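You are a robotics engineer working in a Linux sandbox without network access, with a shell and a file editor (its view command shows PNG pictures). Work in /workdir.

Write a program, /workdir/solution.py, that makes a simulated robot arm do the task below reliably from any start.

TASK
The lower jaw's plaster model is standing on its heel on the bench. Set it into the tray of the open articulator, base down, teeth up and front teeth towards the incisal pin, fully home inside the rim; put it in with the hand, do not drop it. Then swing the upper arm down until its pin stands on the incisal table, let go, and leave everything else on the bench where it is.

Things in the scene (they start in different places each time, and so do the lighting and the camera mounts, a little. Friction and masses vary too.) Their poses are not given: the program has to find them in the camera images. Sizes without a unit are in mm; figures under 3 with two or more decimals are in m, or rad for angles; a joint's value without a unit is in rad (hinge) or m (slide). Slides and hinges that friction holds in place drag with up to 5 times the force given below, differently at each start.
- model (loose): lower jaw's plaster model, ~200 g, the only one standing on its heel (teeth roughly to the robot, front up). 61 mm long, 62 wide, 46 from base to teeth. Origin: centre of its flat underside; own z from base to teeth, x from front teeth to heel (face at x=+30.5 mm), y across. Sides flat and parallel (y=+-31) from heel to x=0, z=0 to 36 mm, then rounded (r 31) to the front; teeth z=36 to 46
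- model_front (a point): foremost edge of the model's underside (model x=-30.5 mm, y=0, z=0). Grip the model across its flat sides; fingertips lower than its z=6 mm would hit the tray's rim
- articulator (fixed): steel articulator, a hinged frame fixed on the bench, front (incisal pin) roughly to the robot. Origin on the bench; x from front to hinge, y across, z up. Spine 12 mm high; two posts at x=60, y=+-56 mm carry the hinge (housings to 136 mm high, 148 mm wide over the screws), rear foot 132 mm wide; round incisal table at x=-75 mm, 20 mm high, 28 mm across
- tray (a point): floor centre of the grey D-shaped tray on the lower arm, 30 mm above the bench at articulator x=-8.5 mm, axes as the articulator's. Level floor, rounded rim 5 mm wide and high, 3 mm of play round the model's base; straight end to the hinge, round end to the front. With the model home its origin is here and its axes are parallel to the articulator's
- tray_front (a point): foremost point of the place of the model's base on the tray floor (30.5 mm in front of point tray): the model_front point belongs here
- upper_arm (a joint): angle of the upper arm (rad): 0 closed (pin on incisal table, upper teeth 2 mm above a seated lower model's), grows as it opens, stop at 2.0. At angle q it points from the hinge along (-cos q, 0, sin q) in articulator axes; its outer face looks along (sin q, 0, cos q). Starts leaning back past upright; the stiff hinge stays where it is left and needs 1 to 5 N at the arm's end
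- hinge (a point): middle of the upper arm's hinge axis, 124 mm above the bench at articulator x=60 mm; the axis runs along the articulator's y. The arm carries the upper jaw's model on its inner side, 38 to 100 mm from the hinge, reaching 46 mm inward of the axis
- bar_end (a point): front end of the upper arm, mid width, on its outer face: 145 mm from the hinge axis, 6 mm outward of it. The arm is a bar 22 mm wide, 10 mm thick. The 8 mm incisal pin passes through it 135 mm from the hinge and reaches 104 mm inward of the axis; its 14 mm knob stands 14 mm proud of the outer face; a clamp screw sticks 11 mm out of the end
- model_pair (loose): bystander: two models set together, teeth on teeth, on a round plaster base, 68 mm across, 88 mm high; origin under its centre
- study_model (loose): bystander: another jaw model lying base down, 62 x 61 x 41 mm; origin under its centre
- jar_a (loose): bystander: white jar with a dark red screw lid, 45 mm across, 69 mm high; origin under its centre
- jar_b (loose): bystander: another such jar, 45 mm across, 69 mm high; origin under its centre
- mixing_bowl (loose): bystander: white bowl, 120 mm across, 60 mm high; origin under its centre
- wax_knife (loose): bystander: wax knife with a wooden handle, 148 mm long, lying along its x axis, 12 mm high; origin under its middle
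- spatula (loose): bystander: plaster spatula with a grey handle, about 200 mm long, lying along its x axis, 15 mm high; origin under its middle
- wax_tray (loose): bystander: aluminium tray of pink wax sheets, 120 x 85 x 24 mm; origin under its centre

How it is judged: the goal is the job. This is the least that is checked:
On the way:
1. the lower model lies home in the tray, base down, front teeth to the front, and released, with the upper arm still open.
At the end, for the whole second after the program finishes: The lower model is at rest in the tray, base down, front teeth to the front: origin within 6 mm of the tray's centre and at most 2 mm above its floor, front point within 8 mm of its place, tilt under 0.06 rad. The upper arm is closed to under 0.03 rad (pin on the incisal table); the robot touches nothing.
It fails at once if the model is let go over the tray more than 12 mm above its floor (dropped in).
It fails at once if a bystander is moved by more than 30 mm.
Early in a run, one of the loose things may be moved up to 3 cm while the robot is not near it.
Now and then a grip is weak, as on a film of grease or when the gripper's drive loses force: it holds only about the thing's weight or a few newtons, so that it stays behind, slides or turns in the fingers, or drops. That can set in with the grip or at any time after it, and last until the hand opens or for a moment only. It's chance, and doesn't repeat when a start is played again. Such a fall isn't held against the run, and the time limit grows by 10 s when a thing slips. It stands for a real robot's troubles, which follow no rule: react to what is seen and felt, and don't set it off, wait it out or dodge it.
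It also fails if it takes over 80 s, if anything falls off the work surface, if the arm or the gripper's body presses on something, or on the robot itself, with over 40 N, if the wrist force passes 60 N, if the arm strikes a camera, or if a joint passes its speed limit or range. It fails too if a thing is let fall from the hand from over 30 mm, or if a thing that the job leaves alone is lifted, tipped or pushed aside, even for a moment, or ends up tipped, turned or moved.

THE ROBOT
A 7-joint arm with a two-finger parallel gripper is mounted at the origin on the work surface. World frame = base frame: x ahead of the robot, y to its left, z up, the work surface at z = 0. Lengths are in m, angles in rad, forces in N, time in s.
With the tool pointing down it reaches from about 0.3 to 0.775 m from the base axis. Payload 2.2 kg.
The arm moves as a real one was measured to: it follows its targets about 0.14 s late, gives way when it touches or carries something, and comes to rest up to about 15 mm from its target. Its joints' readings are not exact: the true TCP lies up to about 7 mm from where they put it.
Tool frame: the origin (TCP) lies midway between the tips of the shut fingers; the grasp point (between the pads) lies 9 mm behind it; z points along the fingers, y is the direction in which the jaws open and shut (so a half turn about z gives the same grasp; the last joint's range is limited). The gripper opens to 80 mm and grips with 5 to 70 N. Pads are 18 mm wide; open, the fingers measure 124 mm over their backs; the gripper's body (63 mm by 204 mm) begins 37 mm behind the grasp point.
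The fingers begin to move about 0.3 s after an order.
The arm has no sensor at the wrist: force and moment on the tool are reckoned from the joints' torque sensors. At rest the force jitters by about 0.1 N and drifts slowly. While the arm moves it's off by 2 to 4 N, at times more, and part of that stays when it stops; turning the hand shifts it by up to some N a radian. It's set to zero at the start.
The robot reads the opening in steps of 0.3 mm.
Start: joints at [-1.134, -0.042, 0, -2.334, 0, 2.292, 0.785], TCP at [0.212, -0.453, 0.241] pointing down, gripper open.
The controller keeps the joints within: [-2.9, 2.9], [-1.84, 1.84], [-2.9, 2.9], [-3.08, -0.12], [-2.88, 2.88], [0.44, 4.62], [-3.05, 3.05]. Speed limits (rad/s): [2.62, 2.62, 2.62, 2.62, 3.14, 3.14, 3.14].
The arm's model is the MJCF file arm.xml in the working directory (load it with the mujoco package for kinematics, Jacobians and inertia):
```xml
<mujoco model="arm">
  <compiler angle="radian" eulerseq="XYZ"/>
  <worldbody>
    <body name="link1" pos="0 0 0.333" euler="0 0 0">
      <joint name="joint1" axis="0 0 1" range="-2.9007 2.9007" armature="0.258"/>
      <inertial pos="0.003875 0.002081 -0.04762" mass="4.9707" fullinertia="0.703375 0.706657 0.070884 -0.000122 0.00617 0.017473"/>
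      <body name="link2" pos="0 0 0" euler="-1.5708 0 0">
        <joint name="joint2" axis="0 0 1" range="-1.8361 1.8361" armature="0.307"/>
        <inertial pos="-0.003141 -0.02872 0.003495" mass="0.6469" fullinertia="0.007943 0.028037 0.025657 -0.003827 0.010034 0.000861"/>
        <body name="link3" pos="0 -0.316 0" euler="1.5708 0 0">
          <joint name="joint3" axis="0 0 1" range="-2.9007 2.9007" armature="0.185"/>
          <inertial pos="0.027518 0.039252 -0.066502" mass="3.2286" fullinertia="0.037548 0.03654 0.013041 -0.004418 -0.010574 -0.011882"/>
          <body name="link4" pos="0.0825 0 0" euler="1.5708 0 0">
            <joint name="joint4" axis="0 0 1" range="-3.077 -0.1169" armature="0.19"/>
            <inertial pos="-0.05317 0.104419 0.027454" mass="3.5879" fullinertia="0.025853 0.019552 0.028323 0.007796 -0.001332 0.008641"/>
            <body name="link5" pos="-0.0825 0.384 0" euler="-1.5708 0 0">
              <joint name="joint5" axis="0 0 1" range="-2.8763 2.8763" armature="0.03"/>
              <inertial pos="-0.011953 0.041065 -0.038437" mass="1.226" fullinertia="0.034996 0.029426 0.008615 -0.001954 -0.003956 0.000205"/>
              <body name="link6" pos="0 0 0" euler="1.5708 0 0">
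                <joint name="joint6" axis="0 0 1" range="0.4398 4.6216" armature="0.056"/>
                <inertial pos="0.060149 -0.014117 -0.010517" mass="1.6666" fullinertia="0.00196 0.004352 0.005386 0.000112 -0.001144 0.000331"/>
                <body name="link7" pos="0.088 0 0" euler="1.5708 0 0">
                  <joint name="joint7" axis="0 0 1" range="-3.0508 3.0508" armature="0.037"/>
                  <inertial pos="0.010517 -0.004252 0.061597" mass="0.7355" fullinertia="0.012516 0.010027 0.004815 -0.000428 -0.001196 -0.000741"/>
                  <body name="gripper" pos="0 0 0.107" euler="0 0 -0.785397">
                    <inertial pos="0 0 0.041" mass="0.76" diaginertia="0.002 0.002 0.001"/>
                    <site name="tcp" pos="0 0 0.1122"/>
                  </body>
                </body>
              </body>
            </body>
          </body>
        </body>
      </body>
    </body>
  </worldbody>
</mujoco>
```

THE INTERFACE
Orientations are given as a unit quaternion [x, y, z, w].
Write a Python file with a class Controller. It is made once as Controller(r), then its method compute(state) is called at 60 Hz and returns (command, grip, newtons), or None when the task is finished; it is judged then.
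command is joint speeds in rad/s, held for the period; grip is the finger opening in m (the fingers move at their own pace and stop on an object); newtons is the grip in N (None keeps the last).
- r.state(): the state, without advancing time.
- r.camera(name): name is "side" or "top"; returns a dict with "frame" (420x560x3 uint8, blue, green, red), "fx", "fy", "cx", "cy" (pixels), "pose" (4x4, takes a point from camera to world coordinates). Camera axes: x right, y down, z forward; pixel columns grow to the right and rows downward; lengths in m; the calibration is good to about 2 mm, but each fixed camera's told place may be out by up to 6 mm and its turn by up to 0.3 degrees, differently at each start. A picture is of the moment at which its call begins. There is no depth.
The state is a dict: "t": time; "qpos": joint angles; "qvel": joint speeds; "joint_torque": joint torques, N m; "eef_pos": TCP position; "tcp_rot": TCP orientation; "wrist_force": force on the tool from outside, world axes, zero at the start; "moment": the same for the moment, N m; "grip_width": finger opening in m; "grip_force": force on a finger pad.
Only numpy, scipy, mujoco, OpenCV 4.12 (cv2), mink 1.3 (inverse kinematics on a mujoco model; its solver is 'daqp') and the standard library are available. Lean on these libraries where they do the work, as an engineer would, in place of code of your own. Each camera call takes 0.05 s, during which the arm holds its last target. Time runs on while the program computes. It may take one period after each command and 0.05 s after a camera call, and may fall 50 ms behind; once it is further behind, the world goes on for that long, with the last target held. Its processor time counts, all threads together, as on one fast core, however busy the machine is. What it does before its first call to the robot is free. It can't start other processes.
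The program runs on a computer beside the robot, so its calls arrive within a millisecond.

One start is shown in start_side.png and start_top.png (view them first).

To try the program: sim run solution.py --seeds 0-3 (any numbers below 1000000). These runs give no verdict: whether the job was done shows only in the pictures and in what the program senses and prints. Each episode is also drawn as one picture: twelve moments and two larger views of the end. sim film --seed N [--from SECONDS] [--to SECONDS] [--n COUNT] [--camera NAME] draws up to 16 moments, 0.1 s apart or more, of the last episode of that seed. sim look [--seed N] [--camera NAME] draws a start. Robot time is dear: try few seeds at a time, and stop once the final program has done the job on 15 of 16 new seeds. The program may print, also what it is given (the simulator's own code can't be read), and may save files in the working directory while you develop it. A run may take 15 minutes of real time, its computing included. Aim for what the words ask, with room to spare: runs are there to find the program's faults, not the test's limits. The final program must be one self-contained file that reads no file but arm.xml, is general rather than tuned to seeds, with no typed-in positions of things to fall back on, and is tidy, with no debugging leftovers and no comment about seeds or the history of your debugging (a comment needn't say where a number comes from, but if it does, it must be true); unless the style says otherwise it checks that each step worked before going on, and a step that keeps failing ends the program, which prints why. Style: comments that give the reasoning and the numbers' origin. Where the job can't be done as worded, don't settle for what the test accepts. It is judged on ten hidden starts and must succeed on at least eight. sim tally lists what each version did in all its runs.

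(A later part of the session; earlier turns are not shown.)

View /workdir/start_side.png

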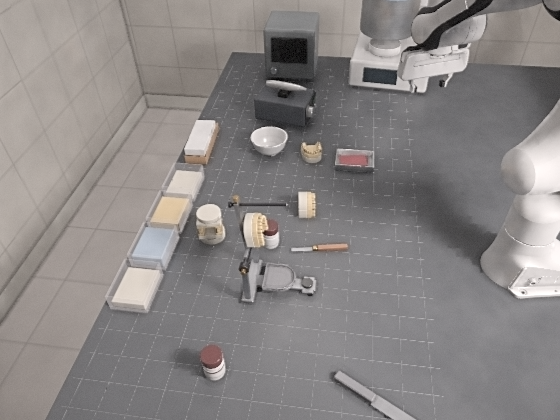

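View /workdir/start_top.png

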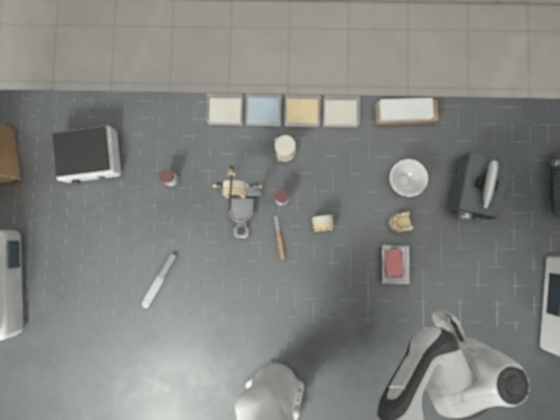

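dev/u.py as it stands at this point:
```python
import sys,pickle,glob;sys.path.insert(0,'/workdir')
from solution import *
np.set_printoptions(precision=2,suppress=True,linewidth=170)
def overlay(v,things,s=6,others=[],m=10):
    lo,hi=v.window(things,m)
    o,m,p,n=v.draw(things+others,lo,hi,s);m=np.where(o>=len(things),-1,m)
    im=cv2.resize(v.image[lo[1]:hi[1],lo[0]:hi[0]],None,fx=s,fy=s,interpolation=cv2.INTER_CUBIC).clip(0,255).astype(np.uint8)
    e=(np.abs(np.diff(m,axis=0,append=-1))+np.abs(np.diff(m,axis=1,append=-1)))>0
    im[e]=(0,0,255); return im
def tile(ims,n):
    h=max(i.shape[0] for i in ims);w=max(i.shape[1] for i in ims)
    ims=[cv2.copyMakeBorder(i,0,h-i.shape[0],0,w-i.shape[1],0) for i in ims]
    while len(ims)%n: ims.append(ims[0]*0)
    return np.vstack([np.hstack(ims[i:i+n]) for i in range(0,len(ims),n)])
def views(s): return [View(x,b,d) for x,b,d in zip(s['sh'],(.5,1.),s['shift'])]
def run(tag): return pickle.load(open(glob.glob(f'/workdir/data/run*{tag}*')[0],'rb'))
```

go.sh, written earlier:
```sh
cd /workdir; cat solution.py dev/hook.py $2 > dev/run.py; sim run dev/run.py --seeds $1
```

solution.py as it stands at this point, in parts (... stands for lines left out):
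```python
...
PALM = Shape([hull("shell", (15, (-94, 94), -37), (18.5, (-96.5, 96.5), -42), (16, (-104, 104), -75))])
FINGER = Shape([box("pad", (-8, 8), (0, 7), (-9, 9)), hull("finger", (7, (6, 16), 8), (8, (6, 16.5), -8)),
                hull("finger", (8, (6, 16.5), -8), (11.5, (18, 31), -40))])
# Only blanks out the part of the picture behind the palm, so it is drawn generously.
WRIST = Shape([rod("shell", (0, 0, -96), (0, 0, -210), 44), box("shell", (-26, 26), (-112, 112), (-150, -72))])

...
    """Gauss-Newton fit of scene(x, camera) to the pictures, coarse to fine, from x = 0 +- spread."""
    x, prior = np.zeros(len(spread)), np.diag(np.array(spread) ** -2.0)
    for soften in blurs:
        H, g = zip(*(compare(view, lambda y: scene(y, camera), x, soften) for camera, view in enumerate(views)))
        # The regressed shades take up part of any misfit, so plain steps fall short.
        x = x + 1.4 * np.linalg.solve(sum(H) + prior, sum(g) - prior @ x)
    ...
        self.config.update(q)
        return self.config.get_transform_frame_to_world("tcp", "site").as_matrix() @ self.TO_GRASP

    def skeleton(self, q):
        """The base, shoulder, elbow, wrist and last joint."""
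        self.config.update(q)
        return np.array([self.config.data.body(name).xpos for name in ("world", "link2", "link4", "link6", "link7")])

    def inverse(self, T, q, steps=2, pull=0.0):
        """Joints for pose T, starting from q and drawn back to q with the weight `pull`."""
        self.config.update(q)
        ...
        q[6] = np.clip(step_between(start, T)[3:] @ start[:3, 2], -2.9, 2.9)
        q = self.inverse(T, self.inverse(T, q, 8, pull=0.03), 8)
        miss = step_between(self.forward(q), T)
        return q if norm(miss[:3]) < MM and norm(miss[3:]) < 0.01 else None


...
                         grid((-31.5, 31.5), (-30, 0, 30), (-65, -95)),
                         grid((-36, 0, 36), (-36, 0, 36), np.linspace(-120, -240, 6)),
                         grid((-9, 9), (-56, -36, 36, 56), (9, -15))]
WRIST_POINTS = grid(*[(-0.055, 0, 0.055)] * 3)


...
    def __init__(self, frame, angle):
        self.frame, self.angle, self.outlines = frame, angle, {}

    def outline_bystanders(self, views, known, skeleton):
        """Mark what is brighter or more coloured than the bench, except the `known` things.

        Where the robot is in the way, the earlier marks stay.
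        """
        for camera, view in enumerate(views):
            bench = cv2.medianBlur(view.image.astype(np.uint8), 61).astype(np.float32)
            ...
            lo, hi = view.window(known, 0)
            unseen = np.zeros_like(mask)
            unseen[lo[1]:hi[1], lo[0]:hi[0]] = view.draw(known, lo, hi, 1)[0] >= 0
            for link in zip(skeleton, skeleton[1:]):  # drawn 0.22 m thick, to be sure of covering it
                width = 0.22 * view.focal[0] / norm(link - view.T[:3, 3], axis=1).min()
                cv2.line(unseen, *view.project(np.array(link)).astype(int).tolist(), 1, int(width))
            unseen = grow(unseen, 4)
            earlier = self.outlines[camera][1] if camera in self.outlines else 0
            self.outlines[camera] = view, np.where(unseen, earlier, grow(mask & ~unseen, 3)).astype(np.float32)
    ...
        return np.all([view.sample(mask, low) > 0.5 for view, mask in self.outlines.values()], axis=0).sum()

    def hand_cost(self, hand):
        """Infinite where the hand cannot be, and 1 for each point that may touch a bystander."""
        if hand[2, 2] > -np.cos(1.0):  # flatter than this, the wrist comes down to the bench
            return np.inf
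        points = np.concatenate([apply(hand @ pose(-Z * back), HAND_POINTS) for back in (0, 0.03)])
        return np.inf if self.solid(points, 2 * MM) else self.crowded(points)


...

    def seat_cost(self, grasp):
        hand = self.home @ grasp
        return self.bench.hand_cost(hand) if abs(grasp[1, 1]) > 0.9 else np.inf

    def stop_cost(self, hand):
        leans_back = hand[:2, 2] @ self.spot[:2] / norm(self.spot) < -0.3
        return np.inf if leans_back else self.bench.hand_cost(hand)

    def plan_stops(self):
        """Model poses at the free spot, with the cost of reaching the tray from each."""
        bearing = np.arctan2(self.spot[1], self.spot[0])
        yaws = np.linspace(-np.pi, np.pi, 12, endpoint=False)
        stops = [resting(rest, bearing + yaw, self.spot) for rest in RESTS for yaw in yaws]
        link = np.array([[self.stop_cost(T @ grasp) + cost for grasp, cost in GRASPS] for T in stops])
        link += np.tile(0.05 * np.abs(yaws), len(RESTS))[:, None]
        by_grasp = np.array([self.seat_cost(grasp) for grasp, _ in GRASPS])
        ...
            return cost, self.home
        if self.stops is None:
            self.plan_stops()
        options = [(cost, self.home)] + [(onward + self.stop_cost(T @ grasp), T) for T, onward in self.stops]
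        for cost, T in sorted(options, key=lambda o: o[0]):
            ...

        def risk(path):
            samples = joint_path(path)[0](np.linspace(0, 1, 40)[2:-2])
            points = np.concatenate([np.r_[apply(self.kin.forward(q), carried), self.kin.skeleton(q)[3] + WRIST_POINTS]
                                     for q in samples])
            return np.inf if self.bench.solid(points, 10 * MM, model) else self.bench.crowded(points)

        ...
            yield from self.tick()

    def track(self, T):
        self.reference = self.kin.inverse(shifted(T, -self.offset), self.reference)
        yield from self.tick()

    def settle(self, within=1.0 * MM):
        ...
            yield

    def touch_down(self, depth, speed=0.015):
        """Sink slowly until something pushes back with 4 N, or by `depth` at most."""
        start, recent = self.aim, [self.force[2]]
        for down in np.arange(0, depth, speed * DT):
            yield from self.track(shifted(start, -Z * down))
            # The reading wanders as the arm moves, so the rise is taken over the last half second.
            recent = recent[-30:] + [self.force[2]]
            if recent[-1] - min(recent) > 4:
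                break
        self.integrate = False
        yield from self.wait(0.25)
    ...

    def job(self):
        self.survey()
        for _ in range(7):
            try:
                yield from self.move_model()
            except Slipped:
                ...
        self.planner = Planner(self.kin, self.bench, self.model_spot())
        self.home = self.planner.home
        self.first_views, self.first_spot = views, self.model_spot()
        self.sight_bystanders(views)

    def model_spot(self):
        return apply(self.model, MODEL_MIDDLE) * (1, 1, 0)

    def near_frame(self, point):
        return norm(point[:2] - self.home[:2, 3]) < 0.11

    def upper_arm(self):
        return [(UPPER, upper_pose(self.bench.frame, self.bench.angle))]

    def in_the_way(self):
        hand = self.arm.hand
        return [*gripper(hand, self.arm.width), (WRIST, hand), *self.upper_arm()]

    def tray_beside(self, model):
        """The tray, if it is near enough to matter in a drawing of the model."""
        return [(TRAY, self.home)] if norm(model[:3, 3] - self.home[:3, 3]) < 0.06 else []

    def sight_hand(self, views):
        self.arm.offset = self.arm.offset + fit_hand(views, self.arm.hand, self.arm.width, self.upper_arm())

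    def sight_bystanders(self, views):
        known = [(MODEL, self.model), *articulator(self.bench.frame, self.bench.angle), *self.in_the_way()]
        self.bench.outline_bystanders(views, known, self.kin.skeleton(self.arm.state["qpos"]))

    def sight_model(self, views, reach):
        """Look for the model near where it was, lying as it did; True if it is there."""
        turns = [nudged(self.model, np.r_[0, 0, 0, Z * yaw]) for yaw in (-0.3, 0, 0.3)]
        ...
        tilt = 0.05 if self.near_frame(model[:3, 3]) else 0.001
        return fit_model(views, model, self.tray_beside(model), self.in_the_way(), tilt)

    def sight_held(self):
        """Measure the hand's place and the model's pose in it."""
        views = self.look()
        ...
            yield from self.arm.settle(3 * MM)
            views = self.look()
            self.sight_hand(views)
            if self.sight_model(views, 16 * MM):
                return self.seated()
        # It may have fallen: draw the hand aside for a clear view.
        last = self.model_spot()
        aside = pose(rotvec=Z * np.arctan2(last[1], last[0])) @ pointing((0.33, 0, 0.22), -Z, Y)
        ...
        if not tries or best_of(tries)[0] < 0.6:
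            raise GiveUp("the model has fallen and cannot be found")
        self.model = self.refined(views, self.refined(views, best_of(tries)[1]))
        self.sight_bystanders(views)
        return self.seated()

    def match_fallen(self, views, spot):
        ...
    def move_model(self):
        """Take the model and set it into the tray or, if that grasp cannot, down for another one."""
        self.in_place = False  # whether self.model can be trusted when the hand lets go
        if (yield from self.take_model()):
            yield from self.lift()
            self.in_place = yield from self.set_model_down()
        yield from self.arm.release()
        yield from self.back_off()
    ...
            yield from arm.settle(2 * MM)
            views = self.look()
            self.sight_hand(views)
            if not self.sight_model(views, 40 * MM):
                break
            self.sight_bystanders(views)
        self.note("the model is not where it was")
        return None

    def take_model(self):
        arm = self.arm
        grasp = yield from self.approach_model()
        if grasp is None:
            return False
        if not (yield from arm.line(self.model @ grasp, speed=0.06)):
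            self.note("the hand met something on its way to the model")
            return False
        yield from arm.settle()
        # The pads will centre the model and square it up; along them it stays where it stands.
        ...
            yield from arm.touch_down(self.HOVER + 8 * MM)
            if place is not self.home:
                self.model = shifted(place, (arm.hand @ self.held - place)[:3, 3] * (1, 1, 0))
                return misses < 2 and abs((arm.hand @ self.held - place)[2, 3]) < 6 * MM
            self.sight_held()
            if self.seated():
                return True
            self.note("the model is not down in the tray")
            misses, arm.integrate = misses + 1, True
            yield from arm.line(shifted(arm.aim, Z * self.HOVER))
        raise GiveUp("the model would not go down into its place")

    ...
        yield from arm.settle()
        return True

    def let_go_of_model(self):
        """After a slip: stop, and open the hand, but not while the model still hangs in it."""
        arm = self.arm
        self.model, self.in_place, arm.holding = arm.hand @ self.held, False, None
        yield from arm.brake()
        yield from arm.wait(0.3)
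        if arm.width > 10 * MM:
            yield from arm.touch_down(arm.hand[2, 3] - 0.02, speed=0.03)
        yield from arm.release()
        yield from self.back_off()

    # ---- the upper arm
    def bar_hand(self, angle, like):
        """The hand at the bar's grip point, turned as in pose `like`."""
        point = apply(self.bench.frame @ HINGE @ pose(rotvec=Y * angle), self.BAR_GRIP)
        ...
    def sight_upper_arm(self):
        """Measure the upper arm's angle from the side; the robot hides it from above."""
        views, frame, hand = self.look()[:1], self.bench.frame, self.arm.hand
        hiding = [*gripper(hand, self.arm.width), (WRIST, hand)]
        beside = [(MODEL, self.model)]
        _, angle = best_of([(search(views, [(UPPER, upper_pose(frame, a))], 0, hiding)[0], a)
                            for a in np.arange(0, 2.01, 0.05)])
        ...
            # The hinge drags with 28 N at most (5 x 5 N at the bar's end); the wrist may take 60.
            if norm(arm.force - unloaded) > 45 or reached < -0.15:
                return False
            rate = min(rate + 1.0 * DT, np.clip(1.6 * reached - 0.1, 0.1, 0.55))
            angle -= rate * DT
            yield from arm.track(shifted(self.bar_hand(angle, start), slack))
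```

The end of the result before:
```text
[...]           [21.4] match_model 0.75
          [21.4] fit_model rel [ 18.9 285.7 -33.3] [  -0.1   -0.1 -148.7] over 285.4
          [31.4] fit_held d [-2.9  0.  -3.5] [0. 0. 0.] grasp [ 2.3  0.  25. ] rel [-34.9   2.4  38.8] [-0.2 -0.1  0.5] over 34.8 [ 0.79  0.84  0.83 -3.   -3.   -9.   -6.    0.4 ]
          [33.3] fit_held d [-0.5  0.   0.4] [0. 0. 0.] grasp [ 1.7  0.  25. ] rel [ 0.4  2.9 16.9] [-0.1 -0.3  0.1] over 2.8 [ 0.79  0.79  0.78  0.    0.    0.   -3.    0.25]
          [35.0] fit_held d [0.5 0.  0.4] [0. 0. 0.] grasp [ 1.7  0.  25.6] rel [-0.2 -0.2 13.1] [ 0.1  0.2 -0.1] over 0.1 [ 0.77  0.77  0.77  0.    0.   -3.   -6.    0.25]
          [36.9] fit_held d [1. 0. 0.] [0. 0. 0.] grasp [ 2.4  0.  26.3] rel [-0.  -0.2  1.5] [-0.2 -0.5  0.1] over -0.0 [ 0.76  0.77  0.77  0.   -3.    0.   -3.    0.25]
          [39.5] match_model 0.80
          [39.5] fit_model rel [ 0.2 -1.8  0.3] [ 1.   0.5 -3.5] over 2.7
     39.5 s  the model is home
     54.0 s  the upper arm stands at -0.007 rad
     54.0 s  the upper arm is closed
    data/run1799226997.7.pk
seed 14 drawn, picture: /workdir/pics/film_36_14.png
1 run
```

View /workdir/pics/film_34_12.png

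```bash
cd /workdir/dev; python -c "
from u import *
L=run('6720.1');print([(round(l[0]['t'],1),round(l[0]['grip_width']*1e3),round(l[0]['eef_pos'][2]*1e3),int(norm(l[0]['wrist_force']))) for l in L['log'] if 10<l[0]['t']<32][::15])
s=[s for s in L['shots'] if 23<s['t']<25][0];print(s['hand'],[l[0]['qpos'] for l in L['log'] if l[0]['t']>24][0])
cv2.imwrite('/tmp/a.png',tile([overlay(v,[(MODEL,s['model'])]+gripper(s['hand'],.08),4,m=50) for v in views(s)],2))"; cd ..; sim tally | tail -8
```

View /tmp/a.png

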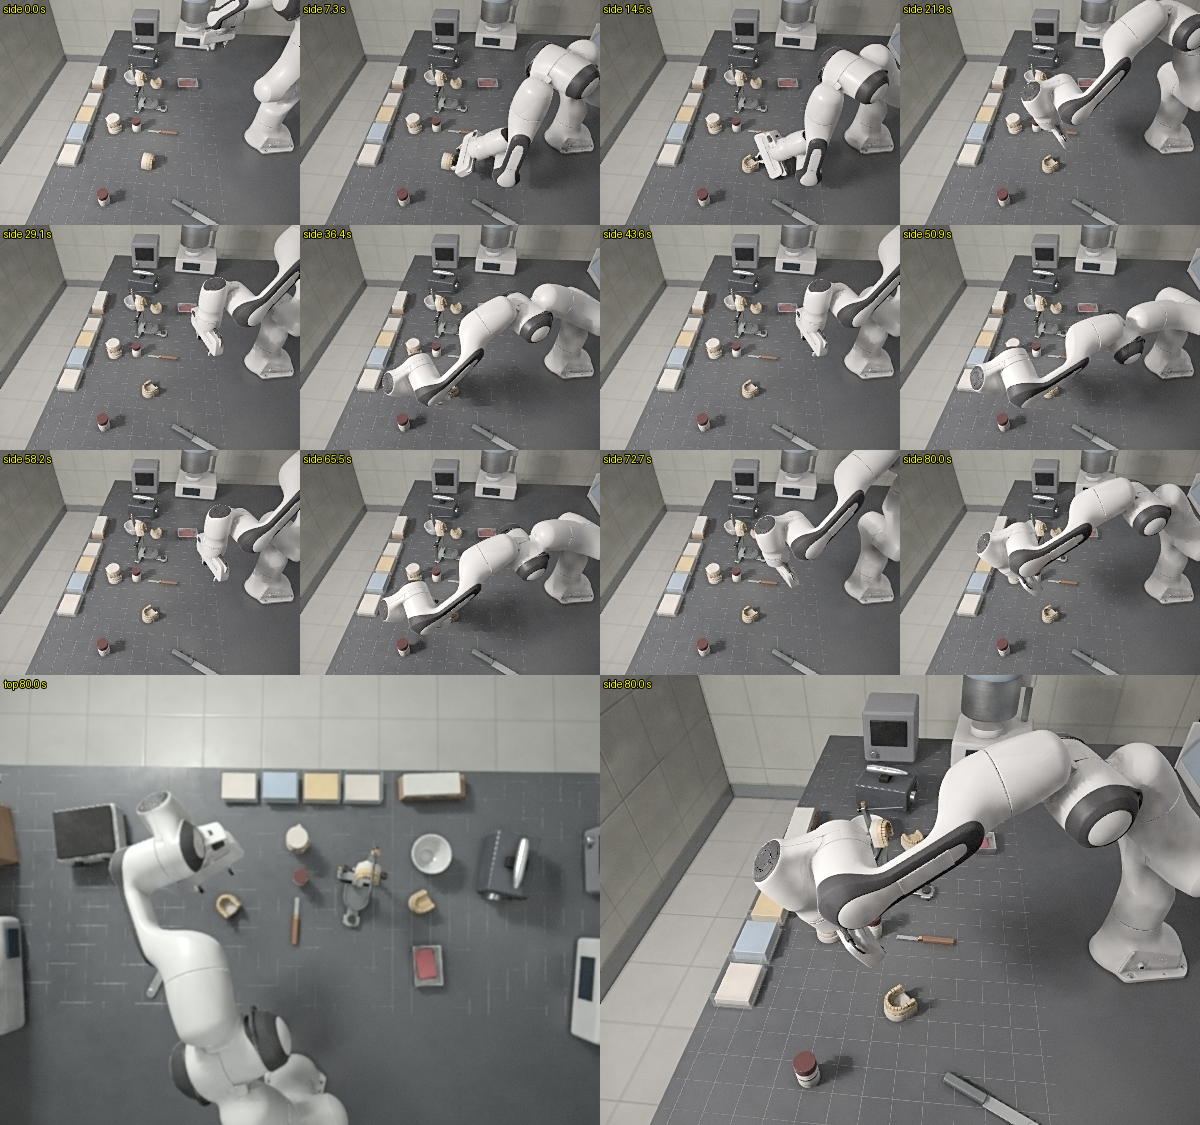

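```text
[(10.0, 62, 63, 3), (10.3, 62, 89, 2), (10.5, 62, 86, 2), (10.8, 62, 85, 2), (11.0, 62, 85, 1), (11.3, 72, 88, 1), (11.5, 55, 87, 3), (11.8, 30, 86, 4), (12.0, 5, 76, 2), (12.3, 1, 70, 2), (12.5, 1, 63, 2), (12.8, 1, 55, 1), (13.0, 1, 48, 1), (13.3, 1, 40, 2), (13.5, 1, 32, 1), (13.8, 1, 28, 4), (14.0, 1, 28, 4), (14.3, 1, 28, 3), (14.5, 1, 28, 3), (14.8, 18, 28, 3), (15.0, 43, 28, 3), (15.3, 68, 32, 18), (15.5, 80, 35, 21), (15.8, 80, 36, 13), (16.0, 80, 35, 3), (16.3, 80, 36, 3), (16.5, 80, 35, 3), (16.8, 80, 49, 2), (17.0, 80, 86, 1), (17.3, 80, 135, 2), (17.5, 80, 176, 1), (17.8, 80, 200, 0), (18.0, 80, 210, 2), (18.3, 80, 212, 0), (20.4, 80, 213, 1), (20.7, 80, 217, 1), (20.9, 80, 225, 0), (21.2, 80, 233, 1), (21.4, 80, 234, 2), (21.7, 80, 222, 3), (21.9, 80, 197, 1), (22.2, 80, 164, 1), (22.4, 80, 129, 2), (22.7, 80, 102, 1), (22.9, 80, 84, 1), (23.2, 80, 77, 2), (23.4, 80, 77, 2), (23.7, 80, 77, 1), (23.9, 80, 77, 1), (24.5, 80, 76, 1), (24.8, 80, 76, 1), (25.0, 80, 76, 1), (25.3, 80, 76, 1), (25.5, 80, 83, 1), (25.8, 80, 103, 5), (26.0, 80, 115, 5), (26.3, 80, 254, 18), (26.5, 80, 74, 12), (26.8, 80, 137, 8), (27.0, 80, 149, 1), (27.3, 80, 170, 2), (27.5, 80, 202, 1), (27.8, 80, 229, 0), (28.0, 80, 250, 2), (28.3, 80, 257, 1), (28.5, 80, 252, 0), (28.8, 80, 241, 1), (29.0, 80, 230, 1), (29.3, 80, 223, 1), (29.5, 80, 222, 0), (31.6, 80, 224, 1), (31.9, 80, 227, 1)]
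[[ 0.51  0.69 -0.51  0.57]
 [ 0.49 -0.72 -0.49  0.25]
 [-0.71  0.   -0.71  0.08]
 [ 0.    0.    0.    1.  ]] [ 0.51  1.1  -0.04 -0.97 -0.17  1.32  0.52]
version 2, dev/e.py: 2 runs, on seeds 1-2; peak wrist force 20 N, highest fall 0 mm, largest shift of a thing to be left alone 0 mm
version 3, dev/run.py: 2 runs, on seeds 1-2; peak wrist force 5 N, highest fall 0 mm, largest shift of a thing to be left alone 0 mm
version 4, dev/run.py: 3 runs, on seeds 1-3; peak wrist force 4 N, highest fall 0 mm, largest shift of a thing to be left alone 0 mm
version 5, dev/run.py: 3 runs, on seeds 1-3; peak wrist force 24 N, highest fall 0 mm, largest shift of a thing to be left alone 0 mm
version 6, dev/run.py: 8 runs, on seeds 4-11; peak wrist force 24 N, highest fall 0 mm, largest shift of a thing to be left alone 0 mm
version 7, dev/run.py: 1 runs, on seeds 6; peak wrist force 18 N, highest fall 0 mm, largest shift of a thing to be left alone 0 mm
version 8, dev/run.py: 3 runs, on seeds 12-14; peak wrist force 28 N, highest fall 39 mm, largest shift of a thing to be left alone 0 mm
The program as it stands hasn't run.
```

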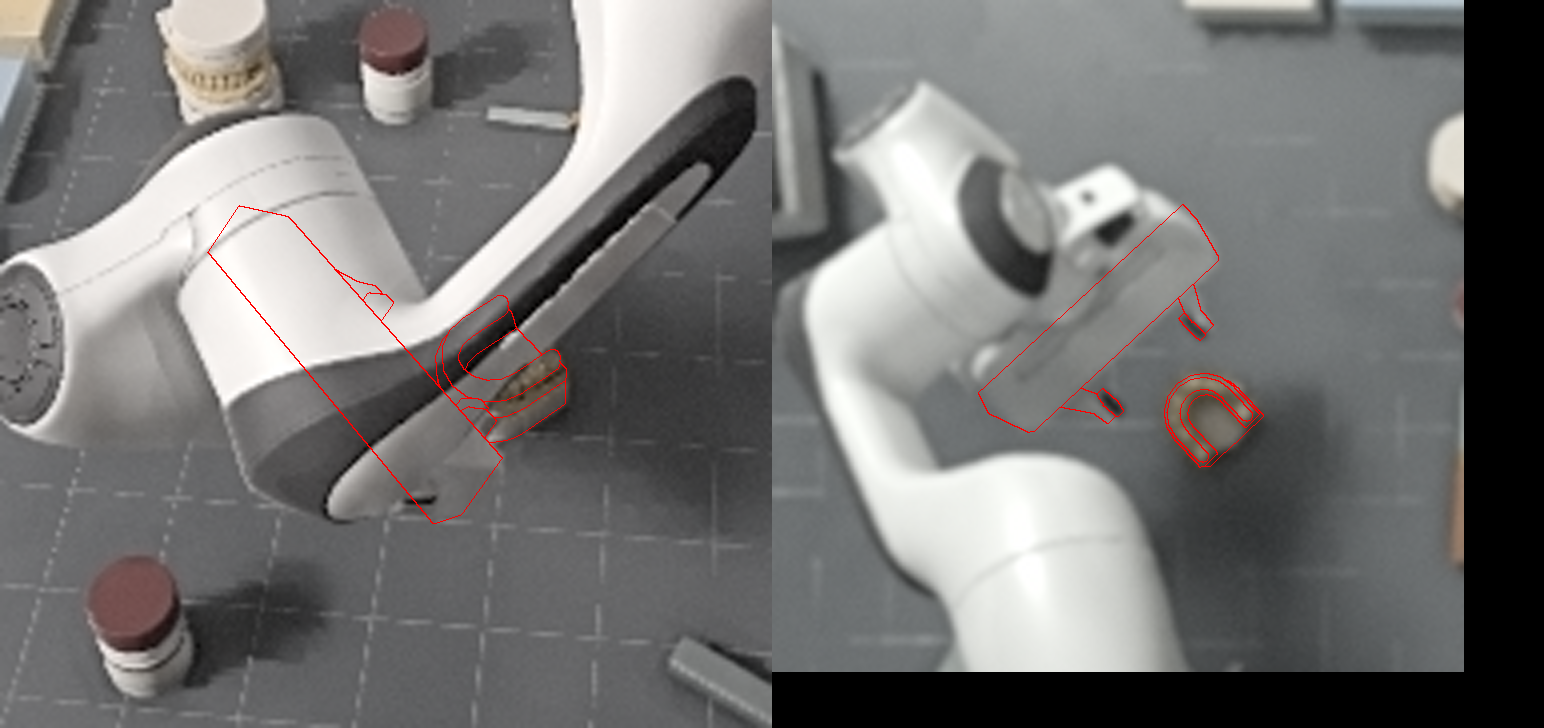

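```bash
cd /workdir; python - <<'E'
s=open('solution.py').read()
def sub(a,b,new):
    global s
    i=s.index(a);j=s.index(b,i);s=s[:i]+new+s[j:]
def rep(a,b):
    global s
    assert s.count(a)==1,a
    s=s.replace(a,b)
# arm links as things that hide
sub("# Only blanks out","HOME =",'''# The wrist and the links only blank out parts of the pictures, so they are drawn generously.
WRIST = Shape([rod("shell", (0, 0, -96), (0, 0, -210), 44), box("shell", (-26, 26), (-112, 112), (-150, -72))])
LINKS = {name: Shape(tube("shell", line, radius)) for name, line, radius in (
    ("link1", [(0, 0, 0), (0, 0, -333)], 120), ("link3", [(0, 0, -316), (0, 0, 0), (82, 0, 0)], 100),
    ("link5", [(0, 0, -384), (0, 0, -240), (0, 70, 0), (0, 0, 0)], 65),
    ("link6", [(0, 0, 0), (88, 0, 0), (88, 40, 0)], 55))}

''')
sub("    def skeleton(self","    def inverse",'''    def links(self, q):
        self.config.update(q)
        return [(shape, self.config.get_transform_frame_to_world(name, "body").as_matrix())
                for name, shape in LINKS.items()]

    def forearm(self, q):
        self.config.update(q)
        return apply(self.config.get_transform_frame_to_world("link5", "body").as_matrix(), FOREARM_POINTS)

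''')
rep("WRIST_POINTS = grid(*[(-0.055, 0, 0.055)] * 3)","FOREARM_POINTS = MM * grid((-50, 0, 50), (-50, 20, 90), np.linspace(50, -250, 7))")
rep('''np.concatenate([np.r_[apply(self.kin.forward(q), carried), self.kin.skeleton(q)[3] + WRIST_POINTS]
                                     for q in samples])''','''np.concatenate([np.r_[apply(self.kin.forward(q), carried), self.kin.forearm(q)] for q in samples])''')
rep("        return q if norm(miss[:3]) < MM and norm(miss[3:]) < 0.01 else None","        # With the elbow nearly straight, small moves of the hand need large ones of the joints.\n        return q if norm(miss[:3]) < MM and norm(miss[3:]) < 0.01 and q[3] < -0.7 else None")
sub("    def outline_bystanders","        for camera, view",'''    def outline_bystanders(self, views, known):
        """Mark what is brighter or more coloured than the bench; behind `known` things, old marks stay."""
''')
sub("            for link in zip(skeleton","            unseen = grow","")
rep('''self.in_the_way()]
        self.bench.outline_bystanders(views, known, self.kin.skeleton(self.arm.state["qpos"]))''','''self.in_the_way()]
        self.bench.outline_bystanders(views, known)''')
sub("    def upper_arm(self)","    def tray_beside",'''    def links(self):
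        return [(shape, shifted(T, self.arm.offset)) for shape, T in self.kin.links(self.arm.state["qpos"])]

    def overhead(self):
        """What may hide the hand."""
        return [*self.links(), (UPPER, upper_pose(self.bench.frame, self.bench.angle))]

    def in_the_way(self):
        """What may hide the model."""
        hand = self.arm.hand
        return [*gripper(hand, self.arm.width), (WRIST, hand), *self.overhead()]

''')
s=s.replace("self.upper_arm()","self.overhead()")
rep("        hiding = [*gripper(hand, self.arm.width), (WRIST, hand)]\n","        hiding = [*gripper(hand, self.arm.width), (WRIST, hand), *self.links()]\n")
# lean-back grasps
rep('''        return np.inf if self.solid(points, 2 * MM) else self.crowded(points)''','''        # Pointing back at the robot stretches the arm out over the bench and hides the hand.
        leans_back = hand[:2, 2] @ hand[:2, 3] < -0.3 * norm(hand[:2, 3])
        return np.inf if self.solid(points, 2 * MM) else self.crowded(points) + 20 * leans_back''')
rep('"""Infinite where the hand cannot be, and 1 for each point that may touch a bystander."""','"""Infinite where the hand cannot be; otherwise 1 for each point that may touch a bystander."""')
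sub("    def stop_cost","    def plan_stops","")
s=s.replace("self.stop_cost(","self.bench.hand_cost(")
rep('''        self.reference = self.kin.inverse(shifted(T, -self.offset), self.reference)
''','''        step = self.kin.inverse(shifted(T, -self.offset), self.reference) - self.reference
        if np.abs(step).max() > 2 * DT:
            raise GiveUp("a straight move leads out of the arm's reach")
        self.reference = self.reference + step
''')
# approach / back off
rep('''        if (yield from self.take_model()):
            yield from self.lift()
''','''        grasp = yield from self.approach_model()
        if grasp is None:
            return
        if (yield from self.take_model(grasp)):
            yield from self.lift()
''')
rep('''    def take_model(self):
        arm = self.arm
        grasp = yield from self.approach_model()
        if grasp is None:
            return False
''','''    def take_model(self, grasp):
        arm = self.arm
''')
rep('''            if not self.sight_model(views, 40 * MM):
                break
''','''            # Things are only moved early on; later, a model that the arm hides is where it was seen.
            if not self.sight_model(views, 40 * MM if self.first_try else 10 * MM) and self.first_try:
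                break
''')
rep('''        for _ in range(7):
            try:''','''        for attempt in range(6):
            self.first_try = attempt == 0
            try:''')
sub("    def let_go_of_model","    # ---- the upper arm",'''    def let_go_of_model(self):
        """After a slip: stop and open the hand, but set the model down first if it still hangs in it."""
        arm = self.arm
        self.model, self.in_place = arm.hand @ self.held, False
        yield from arm.brake()
        yield from arm.fingers(0.0)
        if arm.width > 10 * MM:
            yield from arm.touch_down(arm.hand[2, 3] - 0.02, speed=0.03)
            yield from arm.release()
        yield from arm.line(shifted(arm.aim @ pose(-Z * 0.04), Z * 0.02), speed=0.12)
        arm.opening, arm.integrate = OPEN, True

''')
rep("            if recent[-1] - min(recent) > 4:\n","            if recent[-1] - min(recent) > 4 or self.width < 10 * MM:\n")
rep('"""Sink slowly until something pushes back with 4 N, or by `depth` at most."""','"""Sink by `depth` at most, until something pushes back with 4 N or the hand is empty."""')
rep("[2, 3]) < 6 * MM\n            self.sight_held()","[2, 3]) < 10 * MM\n            self.sight_held()")
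# verdict after release
rep('''            if self.sight_model(views, 16 * MM):
                return self.seated()
''','''            if self.sight_model(views, 16 * MM, level=True):
                return self.seated()
''')
rep('''        self.sight_bystanders(views)
        return self.seated()
''','''        self.sight_bystanders(views)
        return False  # even if it fell into the tray, it is taken again and seated by hand
''')
sub("    def sight_model","    def sight_held",'''    def sight_model(self, views, reach, level=False):
        """Look for the model near where it was, lying as it did; True if it is there."""
        turns = [nudged(self.model, np.r_[0, 0, 0, Z * yaw]) for yaw in (-0.3, 0, 0.3)]
        score, model = match_model(views, turns, reach, self.in_the_way())
        if score > 0.65:
            self.model = self.refined(views, model, level)
        return score > 0.65

    def refined(self, views, model, level=False):
        """Fine fit. The model lies level where it was set down, or anywhere on the bare bench."""
        tilt = 0.001 if level or not self.near_frame(model[:3, 3]) else 0.05
        return fit_model(views, model, self.tray_beside(model), self.in_the_way(), tilt)

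''')
rep('''            if self.seated():
                return True
''','''            if self.seated():
                self.model = resting("base", np.arctan2(self.model[1, 0], self.model[0, 0]),
                                     np.r_[self.model[:2, 3], self.home[2, 3]])
                return True
''')
rep("0.1, 0.55))","0.1, 0.7))")
open('solution.py','w').write(s)
E
echo "2.0 2.3 1.7 4.3 5.0" > dev/inj.txt;  for s in 12 15 16 17 18; do bash dev/go.sh $s dev/inj.py | grep -v -e fit_hand ; done
```

```text
seed 12: ran (48.26 s, 4.42 s of it while the program computed)
  peaks (forces smoothed over 0.04 s; joint_speed as a share of its limit): {'wrist_N': 20.77, 'joint_speed': 0.78}
  printed:
    INJECT at 2.0
          [0.0] match_model 0.85
          [0.0] fit_model [559.2 200.4  33.9]
          [5.4] match_model 0.83
          [5.4] fit_model rel [-59.5 372.7   4.1] [ 220.8    2.9 -220.6] over 377.0
     10.7 s  the model slipped
          [14.2] match_model 0.82
          [14.2] match_model 0.56
          [14.2] fit_model rel [-106.1  360.4    3. ] [ 157.6   92.  -157.8] over 367.4
          [14.2] fit_model rel [-106.9  360.2    3.7] [ 156.6   92.8 -156.8] over 367.2
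          [17.6] match_model 0.81
          [17.6] fit_model rel [-106.9  360.1    3.6] [ 156.5   92.7 -156.9] over 367.1
          [25.8] fit_held d [ 4.   0.  -2.3] [ 0. -0.  0.] grasp [ 7.   0.  30.9] rel [-42.7  -0.5  25.5] [0.3 0.3 0. ] over 42.5 [ 0.82  0.87  0.82  3.   -3.    9.   -3.   -0.4 ]
          [28.0] fit_held d [-0.   0.   0.3] [ 0. -0.  0.] grasp [ 6.8  0.  31.1] rel [-0.3  1.  14. ] [-0.2 -0.2  0.2] over 0.8 [ 0.69  0.69  0.67  0.    0.   -6.   -3.    0.55]
          [30.1] fit_held d [1.8 0.  3.6] [ 0. -0.  0.] grasp [ 5.4  0.  35. ] rel [ 2.4 -0.5 -1.2] [ 0.1 -0.6 -0. ] over 2.4 [0.62 0.62 0.62 0.   0.   0.   0.   0.1 ]
          [32.6] match_model 0.80
          [32.6] fit_model rel [ 0.9 -0.7  1.1] [ 0. -0. -4.] over 2.1
     32.6 s  the model is home
     46.5 s  the upper arm stands at 0.014 rad
     46.5 s  the upper arm is closed
    data/run1799227179.1.pk
seed 12 drawn, picture: /workdir/pics/film_37_12.png
1 run
seed 15: ran (50.63 s, 6.38 s of it while the program computed)
  peaks (forces smoothed over 0.04 s; joint_speed as a share of its limit): {'wrist_N': 20.38, 'joint_speed': 0.79}
  printed:
    INJECT at 2.3
          [0.0] match_model 0.88
          [0.0] fit_model [ 580.4 -186.7   32.1]
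          [4.2] match_model 0.88
          [4.2] fit_model rel [  86.1 -365.7    2.2] [ 214.    16.9 -213.9] over 365.1
      9.9 s  the model slipped
          [13.3] match_model 0.84
          [13.3] match_model 0.65
          [13.3] match_model 0.87
          [13.3] fit_model rel [  35.  -325.7  -30.3] [  -0.    -0.  -171.3] over 329.2
          [13.3] fit_model rel [  35.  -325.7  -30.3] [  -0.1   -0.  -171.3] over 329.2
          [18.1] match_model 0.87
          [18.1] fit_model rel [  34.3 -327.   -26.2] [  -0.1   -0.  -169.8] over 330.2
          [27.9] fit_held d [ 1.1  0.  -2.4] [ 0. -0.  0.] grasp [ 4.2  0.  29. ] rel [-39.1  -0.2  30.9] [-0.1  0.2  0.1] over 38.9 [ 0.82  0.85  0.82  0.   -3.   -3.   -3.    0.25]
          [30.2] fit_held d [0.2 0.  0.8] [ 0. -0.  0.] grasp [ 3.8  0.  29.7] rel [-0.5  1.5 13.4] [ 0.2 -0.2 -0.2] over 1.3 [0.73 0.73 0.73 0.   0.   0.   0.   0.1 ]
          [32.5] fit_held d [-0.5  0.  -1.3] [ 0. -0.  0.] grasp [ 4.4  0.  28.4] rel [0.3 0.1 2.9] [ 0.1 -0.5 -0.1] over 0.3 [ 0.72  0.72  0.72  0.    0.    0.   -3.    0.1 ]
          [35.2] match_model 0.83
          [35.2] fit_model rel [ 0.5 -0.3  1.9] [-0.  -0.  -1.6] over 1.0
     35.2 s  the model is home
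     48.8 s  the upper arm stands at 0.008 rad
     48.8 s  the upper arm is closed
    data/run1799227287.5.pk
seed 15 drawn, picture: /workdir/pics/film_38_15.png
1 run
seed 16: ran (83.67 s, 9.72 s of it while the program computed)
  peaks (forces smoothed over 0.04 s; joint_speed as a share of its limit): {'wrist_N': 24.89, 'joint_speed': 0.78}
  printed:
    numpy/lib/_function_base_impl.py:3065: RuntimeWarning: invalid value encountered in divide
      c /= stddev[:, None]
    numpy/lib/_function_base_impl.py:3066: RuntimeWarning: invalid value encountered in divide
      c /= stddev[None, :]
    INJECT at 1.7
          [0.0] match_model 0.88
          [0.0] fit_model [579.6 150.8  32.5]
          [4.4] match_model 0.85
          [4.4] fit_model rel [-26.3 333.8   2.6] [ 208.5   26.9 -208.3] over 334.2
          [5.7] match_model 0.86
          [5.7] fit_model rel [-26.2 333.7   2.5] [ 208.6   26.8 -208.3] over 334.1
     10.8 s  the model slipped
          [14.4] match_model 0.83
          [14.4] match_model 0.54
          [14.4] match_model 0.55
          [14.4] fit_model rel [-73.7 279.1  -2.3] [-130.3 -105.3  105.1] over 285.2
          [14.4] fit_model rel [-74.  278.9  -2.1] [-130.7 -104.9  104.6] over 285.0
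          [18.4] match_model 0.83
          [18.4] fit_model rel [-74.1 278.7  -1.8] [-131.2 -104.4  103.9] over 284.8
          [25.9] fit_held d [-4.8 -0.   6. ] [  0.  -36.4   0. ] grasp [-0.  -3.5 26.8] rel [-82.6 338.4   9.2] [36.1  6.2 32.8] over 349.9 [ 0.53  0.59  0.63  9.    0.    9.    3.   -0.25]
          [32.0] match_model 0.82
          [32.0] match_model 0.80
          [32.0] match_model 0.54
          [32.0] fit_model rel [-76.9 321.1 -30.4] [ -0.    0.  187.9] over 333.0
          [32.0] fit_model rel [-76.9 321.1 -30.5] [ -0.1   0.  187.9] over 332.9
          [36.0] match_model 0.81
          [36.0] fit_model rel [-77.  321.6 -29.9] [ -0.1   0.  188.4] over 333.6
     39.7 s  the model slipped
          [44.6] match_model 0.82
          [44.6] match_model 0.80
          [44.6] match_model 0.54
          [44.6] fit_model rel [-77.9 321.1 -30.6] [ -0.    0.  188.9] over 333.4
          [44.6] fit_model rel [-77.9 321.1 -30.6] [ -0.1   0.1 188.7] over 333.3
          [48.7] match_model 0.80
          [48.7] fit_model rel [-78.  321.4 -30. ] [ -0.1   0.1 189. ] over 333.8
          [59.5] fit_held d [-6.7  0.  -1.2] [0. 0. 0.] grasp [-1.8  0.  24.4] rel [-33.7  -2.4  37.6] [-0.3 -0.3  0. ] over 33.6 [ 0.63  0.72  0.71 -6.   -3.   -3.   -6.   -0.4 ]
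          [61.5] fit_held d [1.4 0.  1.1] [ 0. -0.  0.] grasp [-1.6  0.  26.2] rel [ 0.2 -0.7 11.9] [ 0.  -0.2  0.1] over 0.5 [ 0.75  0.75  0.75  0.    0.    0.   -3.    0.25]
          [64.5] fit_held d [0.8 0.  0.1] [ 0. -0.  0.] grasp [-1.1  0.  26.8] rel [0.8 0.1 0.7] [-0.  -0.6 -0. ] over 0.8 [ 0.7   0.7   0.69  0.    0.   -3.   -6.    0.1 ]
          [67.2] match_model 0.79
          [67.2] fit_model rel [ 1.  -1.7 -0.8] [ 0.  -0.  -4.6] over 2.8
     67.2 s  the model is home
    data/run1799227559.0.pk
     81.8 s  the upper arm stands at -0.011 rad
     81.8 s  the upper arm is closed
    data/run1799227571.6.pk
seed 16 drawn, picture: /workdir/pics/film_39_16.png
1 run
seed 17: ran (51.55 s, 5.87 s of it while the program computed)
  peaks (forces smoothed over 0.04 s; joint_speed as a share of its limit): {'wrist_N': 24.12, 'joint_speed': 0.79}
  printed:
    INJECT at 4.3
          [0.0] match_model 0.90
          [0.0] fit_model [ 550.9 -167.3   34.2]
          [4.9] match_model 0.89
          [4.9] fit_model rel [ -14.7 -303.5    4. ] [ 215.8   13.2 -215.9] over 303.3
     12.6 s  the model slipped
          [16.2] match_model 0.85
          [16.2] match_model 0.85
          [16.2] match_model 0.81
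          [16.2] fit_model rel [-142.8 -311.9  -27.9] [ -0.   -0.  -14.1] over 342.6
          [16.2] fit_model rel [-142.8 -311.8  -27.7] [ -0.  -0. -14.] over 342.6
          [20.3] match_model 0.87
          [20.3] fit_model rel [-142.6 -313.5  -28.8] [  0.   -0.1 -14.1] over 344.0
          [26.7] fit_held d [ 1.8  0.  -1.7] [-0. -0.  0.] grasp [ 2.9 -0.  27. ] rel [-39.3  -1.8  33.7] [-0.1 -0.5  0.2] over 39.2 [ 0.68  0.7   0.68  3.   -3.    6.   -3.   -0.25]
          [28.9] fit_held d [0.1 0.  0.3] [ 0. -0. -0.] grasp [ 2.6 -0.  27.1] rel [ 0.4  1.2 14.6] [ 0.1 -0.3 -0.2] over 1.0 [ 0.74  0.74  0.73  0.    0.    3.   -3.   -0.1 ]
          [31.4] fit_held d [ 0.2  0.  -0.5] [-0.  0. -0.] grasp [ 2.8 -0.  26.7] rel [0.5 0.1 2.3] [ 0.2 -0.6 -0.1] over 0.5 [ 0.72  0.72  0.71  0.    0.    3.    0.   -0.1 ]
          [34.1] match_model 0.81
          [34.1] fit_model rel [ 0.5 -1.1  1. ] [-0.  -0.  -0.6] over 1.0
     34.1 s  the model is home
     49.7 s  the upper arm stands at 0.000 rad
     49.7 s  the upper arm is closed
    data/run1799227717.4.pk
seed 17 drawn, picture: /workdir/pics/film_40_17.png
1 run
seed 18: stopped at 80.00 s: out of time (80.0 s, 19.85 s of it while the program computed)
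  peaks (forces smoothed over 0.04 s; joint_speed as a share of its limit): {'wrist_N': 19.8, 'joint_speed': 0.78}
  printed:
    INJECT at 5.0
          [0.0] match_model 0.86
          [0.0] fit_model [569.5 183.4  34.4]
          [5.6] match_model 0.84
          [5.6] fit_model rel [-100.3  346.6    4.2] [ 208.9   26.1 -208.7] over 360.6
          [7.1] match_model 0.83
          [7.1] fit_model rel [-100.2  346.6    4. ] [ 209.    25.9 -208.7] over 360.6
     15.4 s  the model slipped
          [18.8] match_model 0.86
          [18.8] match_model 0.56
          [18.8] match_model 0.63
          [18.8] fit_model rel [-101.6   84.1    1.2] [ -65.7  181.9 -182. ] over 109.8
          [18.8] fit_model rel [-101.7   84.1    1.1] [ -65.6  181.9 -182. ] over 109.9
          [23.1] match_model 0.81
          [23.1] fit_model rel [-98.3  74.2  -8.4] [ -66.3  181.3 -181.5] over 102.3
          [24.6] match_model 0.81
          [24.6] fit_model rel [-97.4  70.9 -11.6] [ -66.8  180.8 -181.1] over 100.0
     26.9 s  the hand met something on its way to the model
          [30.6] match_model 0.86
          [30.6] match_model 0.56
          [30.6] match_model 0.63
          [30.6] fit_model rel [-101.1   84.5    1.1] [ -65.7  181.9 -182. ] over 109.5
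          [30.6] fit_model rel [-101.1   84.5    1.2] [ -65.7  181.8 -181.9] over 109.5
          [35.1] match_model 0.82
          [35.1] fit_model rel [-97.7  75.1  -7.6] [ -66.5  181.  -181.3] over 102.0
     37.7 s  the hand met something on its way to the model
          [41.4] match_model 0.86
          [41.4] match_model 0.56
          [41.4] match_model 0.63
          [41.4] fit_model rel [-100.6   84.7    1.2] [ -65.6  182.  -182.1] over 109.2
          [41.4] fit_model rel [-100.6   84.6    1. ] [ -65.7  181.9 -182. ] over 109.1
          [47.7] match_model 0.81
          [47.7] fit_model rel [-96.9  73.9  -9.3] [ -66.4  181.2 -181.4] over 100.9
          [49.1] match_model 0.81
          [49.1] fit_model rel [-95.8  70.1 -13.2] [ -66.8  180.8 -181.2] over 98.2
     51.3 s  the hand met something on its way to the model
          [54.8] match_model 0.86
          [54.8] match_model 0.56
          [54.8] match_model 0.62
          [54.8] fit_model rel [-101.4   84.     1.3] [ -63.6  183.7 -183.7] over 110.3
          [54.8] fit_model rel [-101.5   84.1    1.3] [ -63.8  183.4 -183.5] over 110.4
          [58.8] match_model 0.81
          [58.8] fit_model rel [-98.1  74.5  -7.8] [ -64.7  182.6 -182.8] over 102.8
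     61.2 s  the hand met something on its way to the model
          [65.0] match_model 0.86
          [65.0] match_model 0.56
          [65.0] match_model 0.63
          [65.0] fit_model rel [-100.9   84.6    1.5] [ -63.7  183.5 -183.6] over 110.1
          [65.0] fit_model rel [-100.9   84.6    1.5] [ -63.6  183.5 -183.6] over 110.1
          [69.3] match_model 0.81
          [69.3] fit_model rel [-97.1  73.5  -9.4] [ -63.9  183.2 -183.4] over 101.7
          [70.9] match_model 0.80
          [70.9] fit_model rel [-96.1  70.1 -12.8] [ -63.9  183.1 -183.5] over 99.4
     73.3 s  the hand met something on its way to the model
          [77.0] match_model 0.86
          [77.0] match_model 0.56
          [77.0] match_model 0.63
          [77.0] fit_model rel [-100.3   84.4    1.1] [ -63.8  183.5 -183.5] over 109.4
          [77.0] fit_model rel [-100.5   84.8    1.3] [ -63.4  183.7 -183.8] over 109.9
    Stopped: the model could not be seated.
    data/run1799227931.9.pk
seed 18 drawn, picture: /workdir/pics/film_41_18.png
1 run
```

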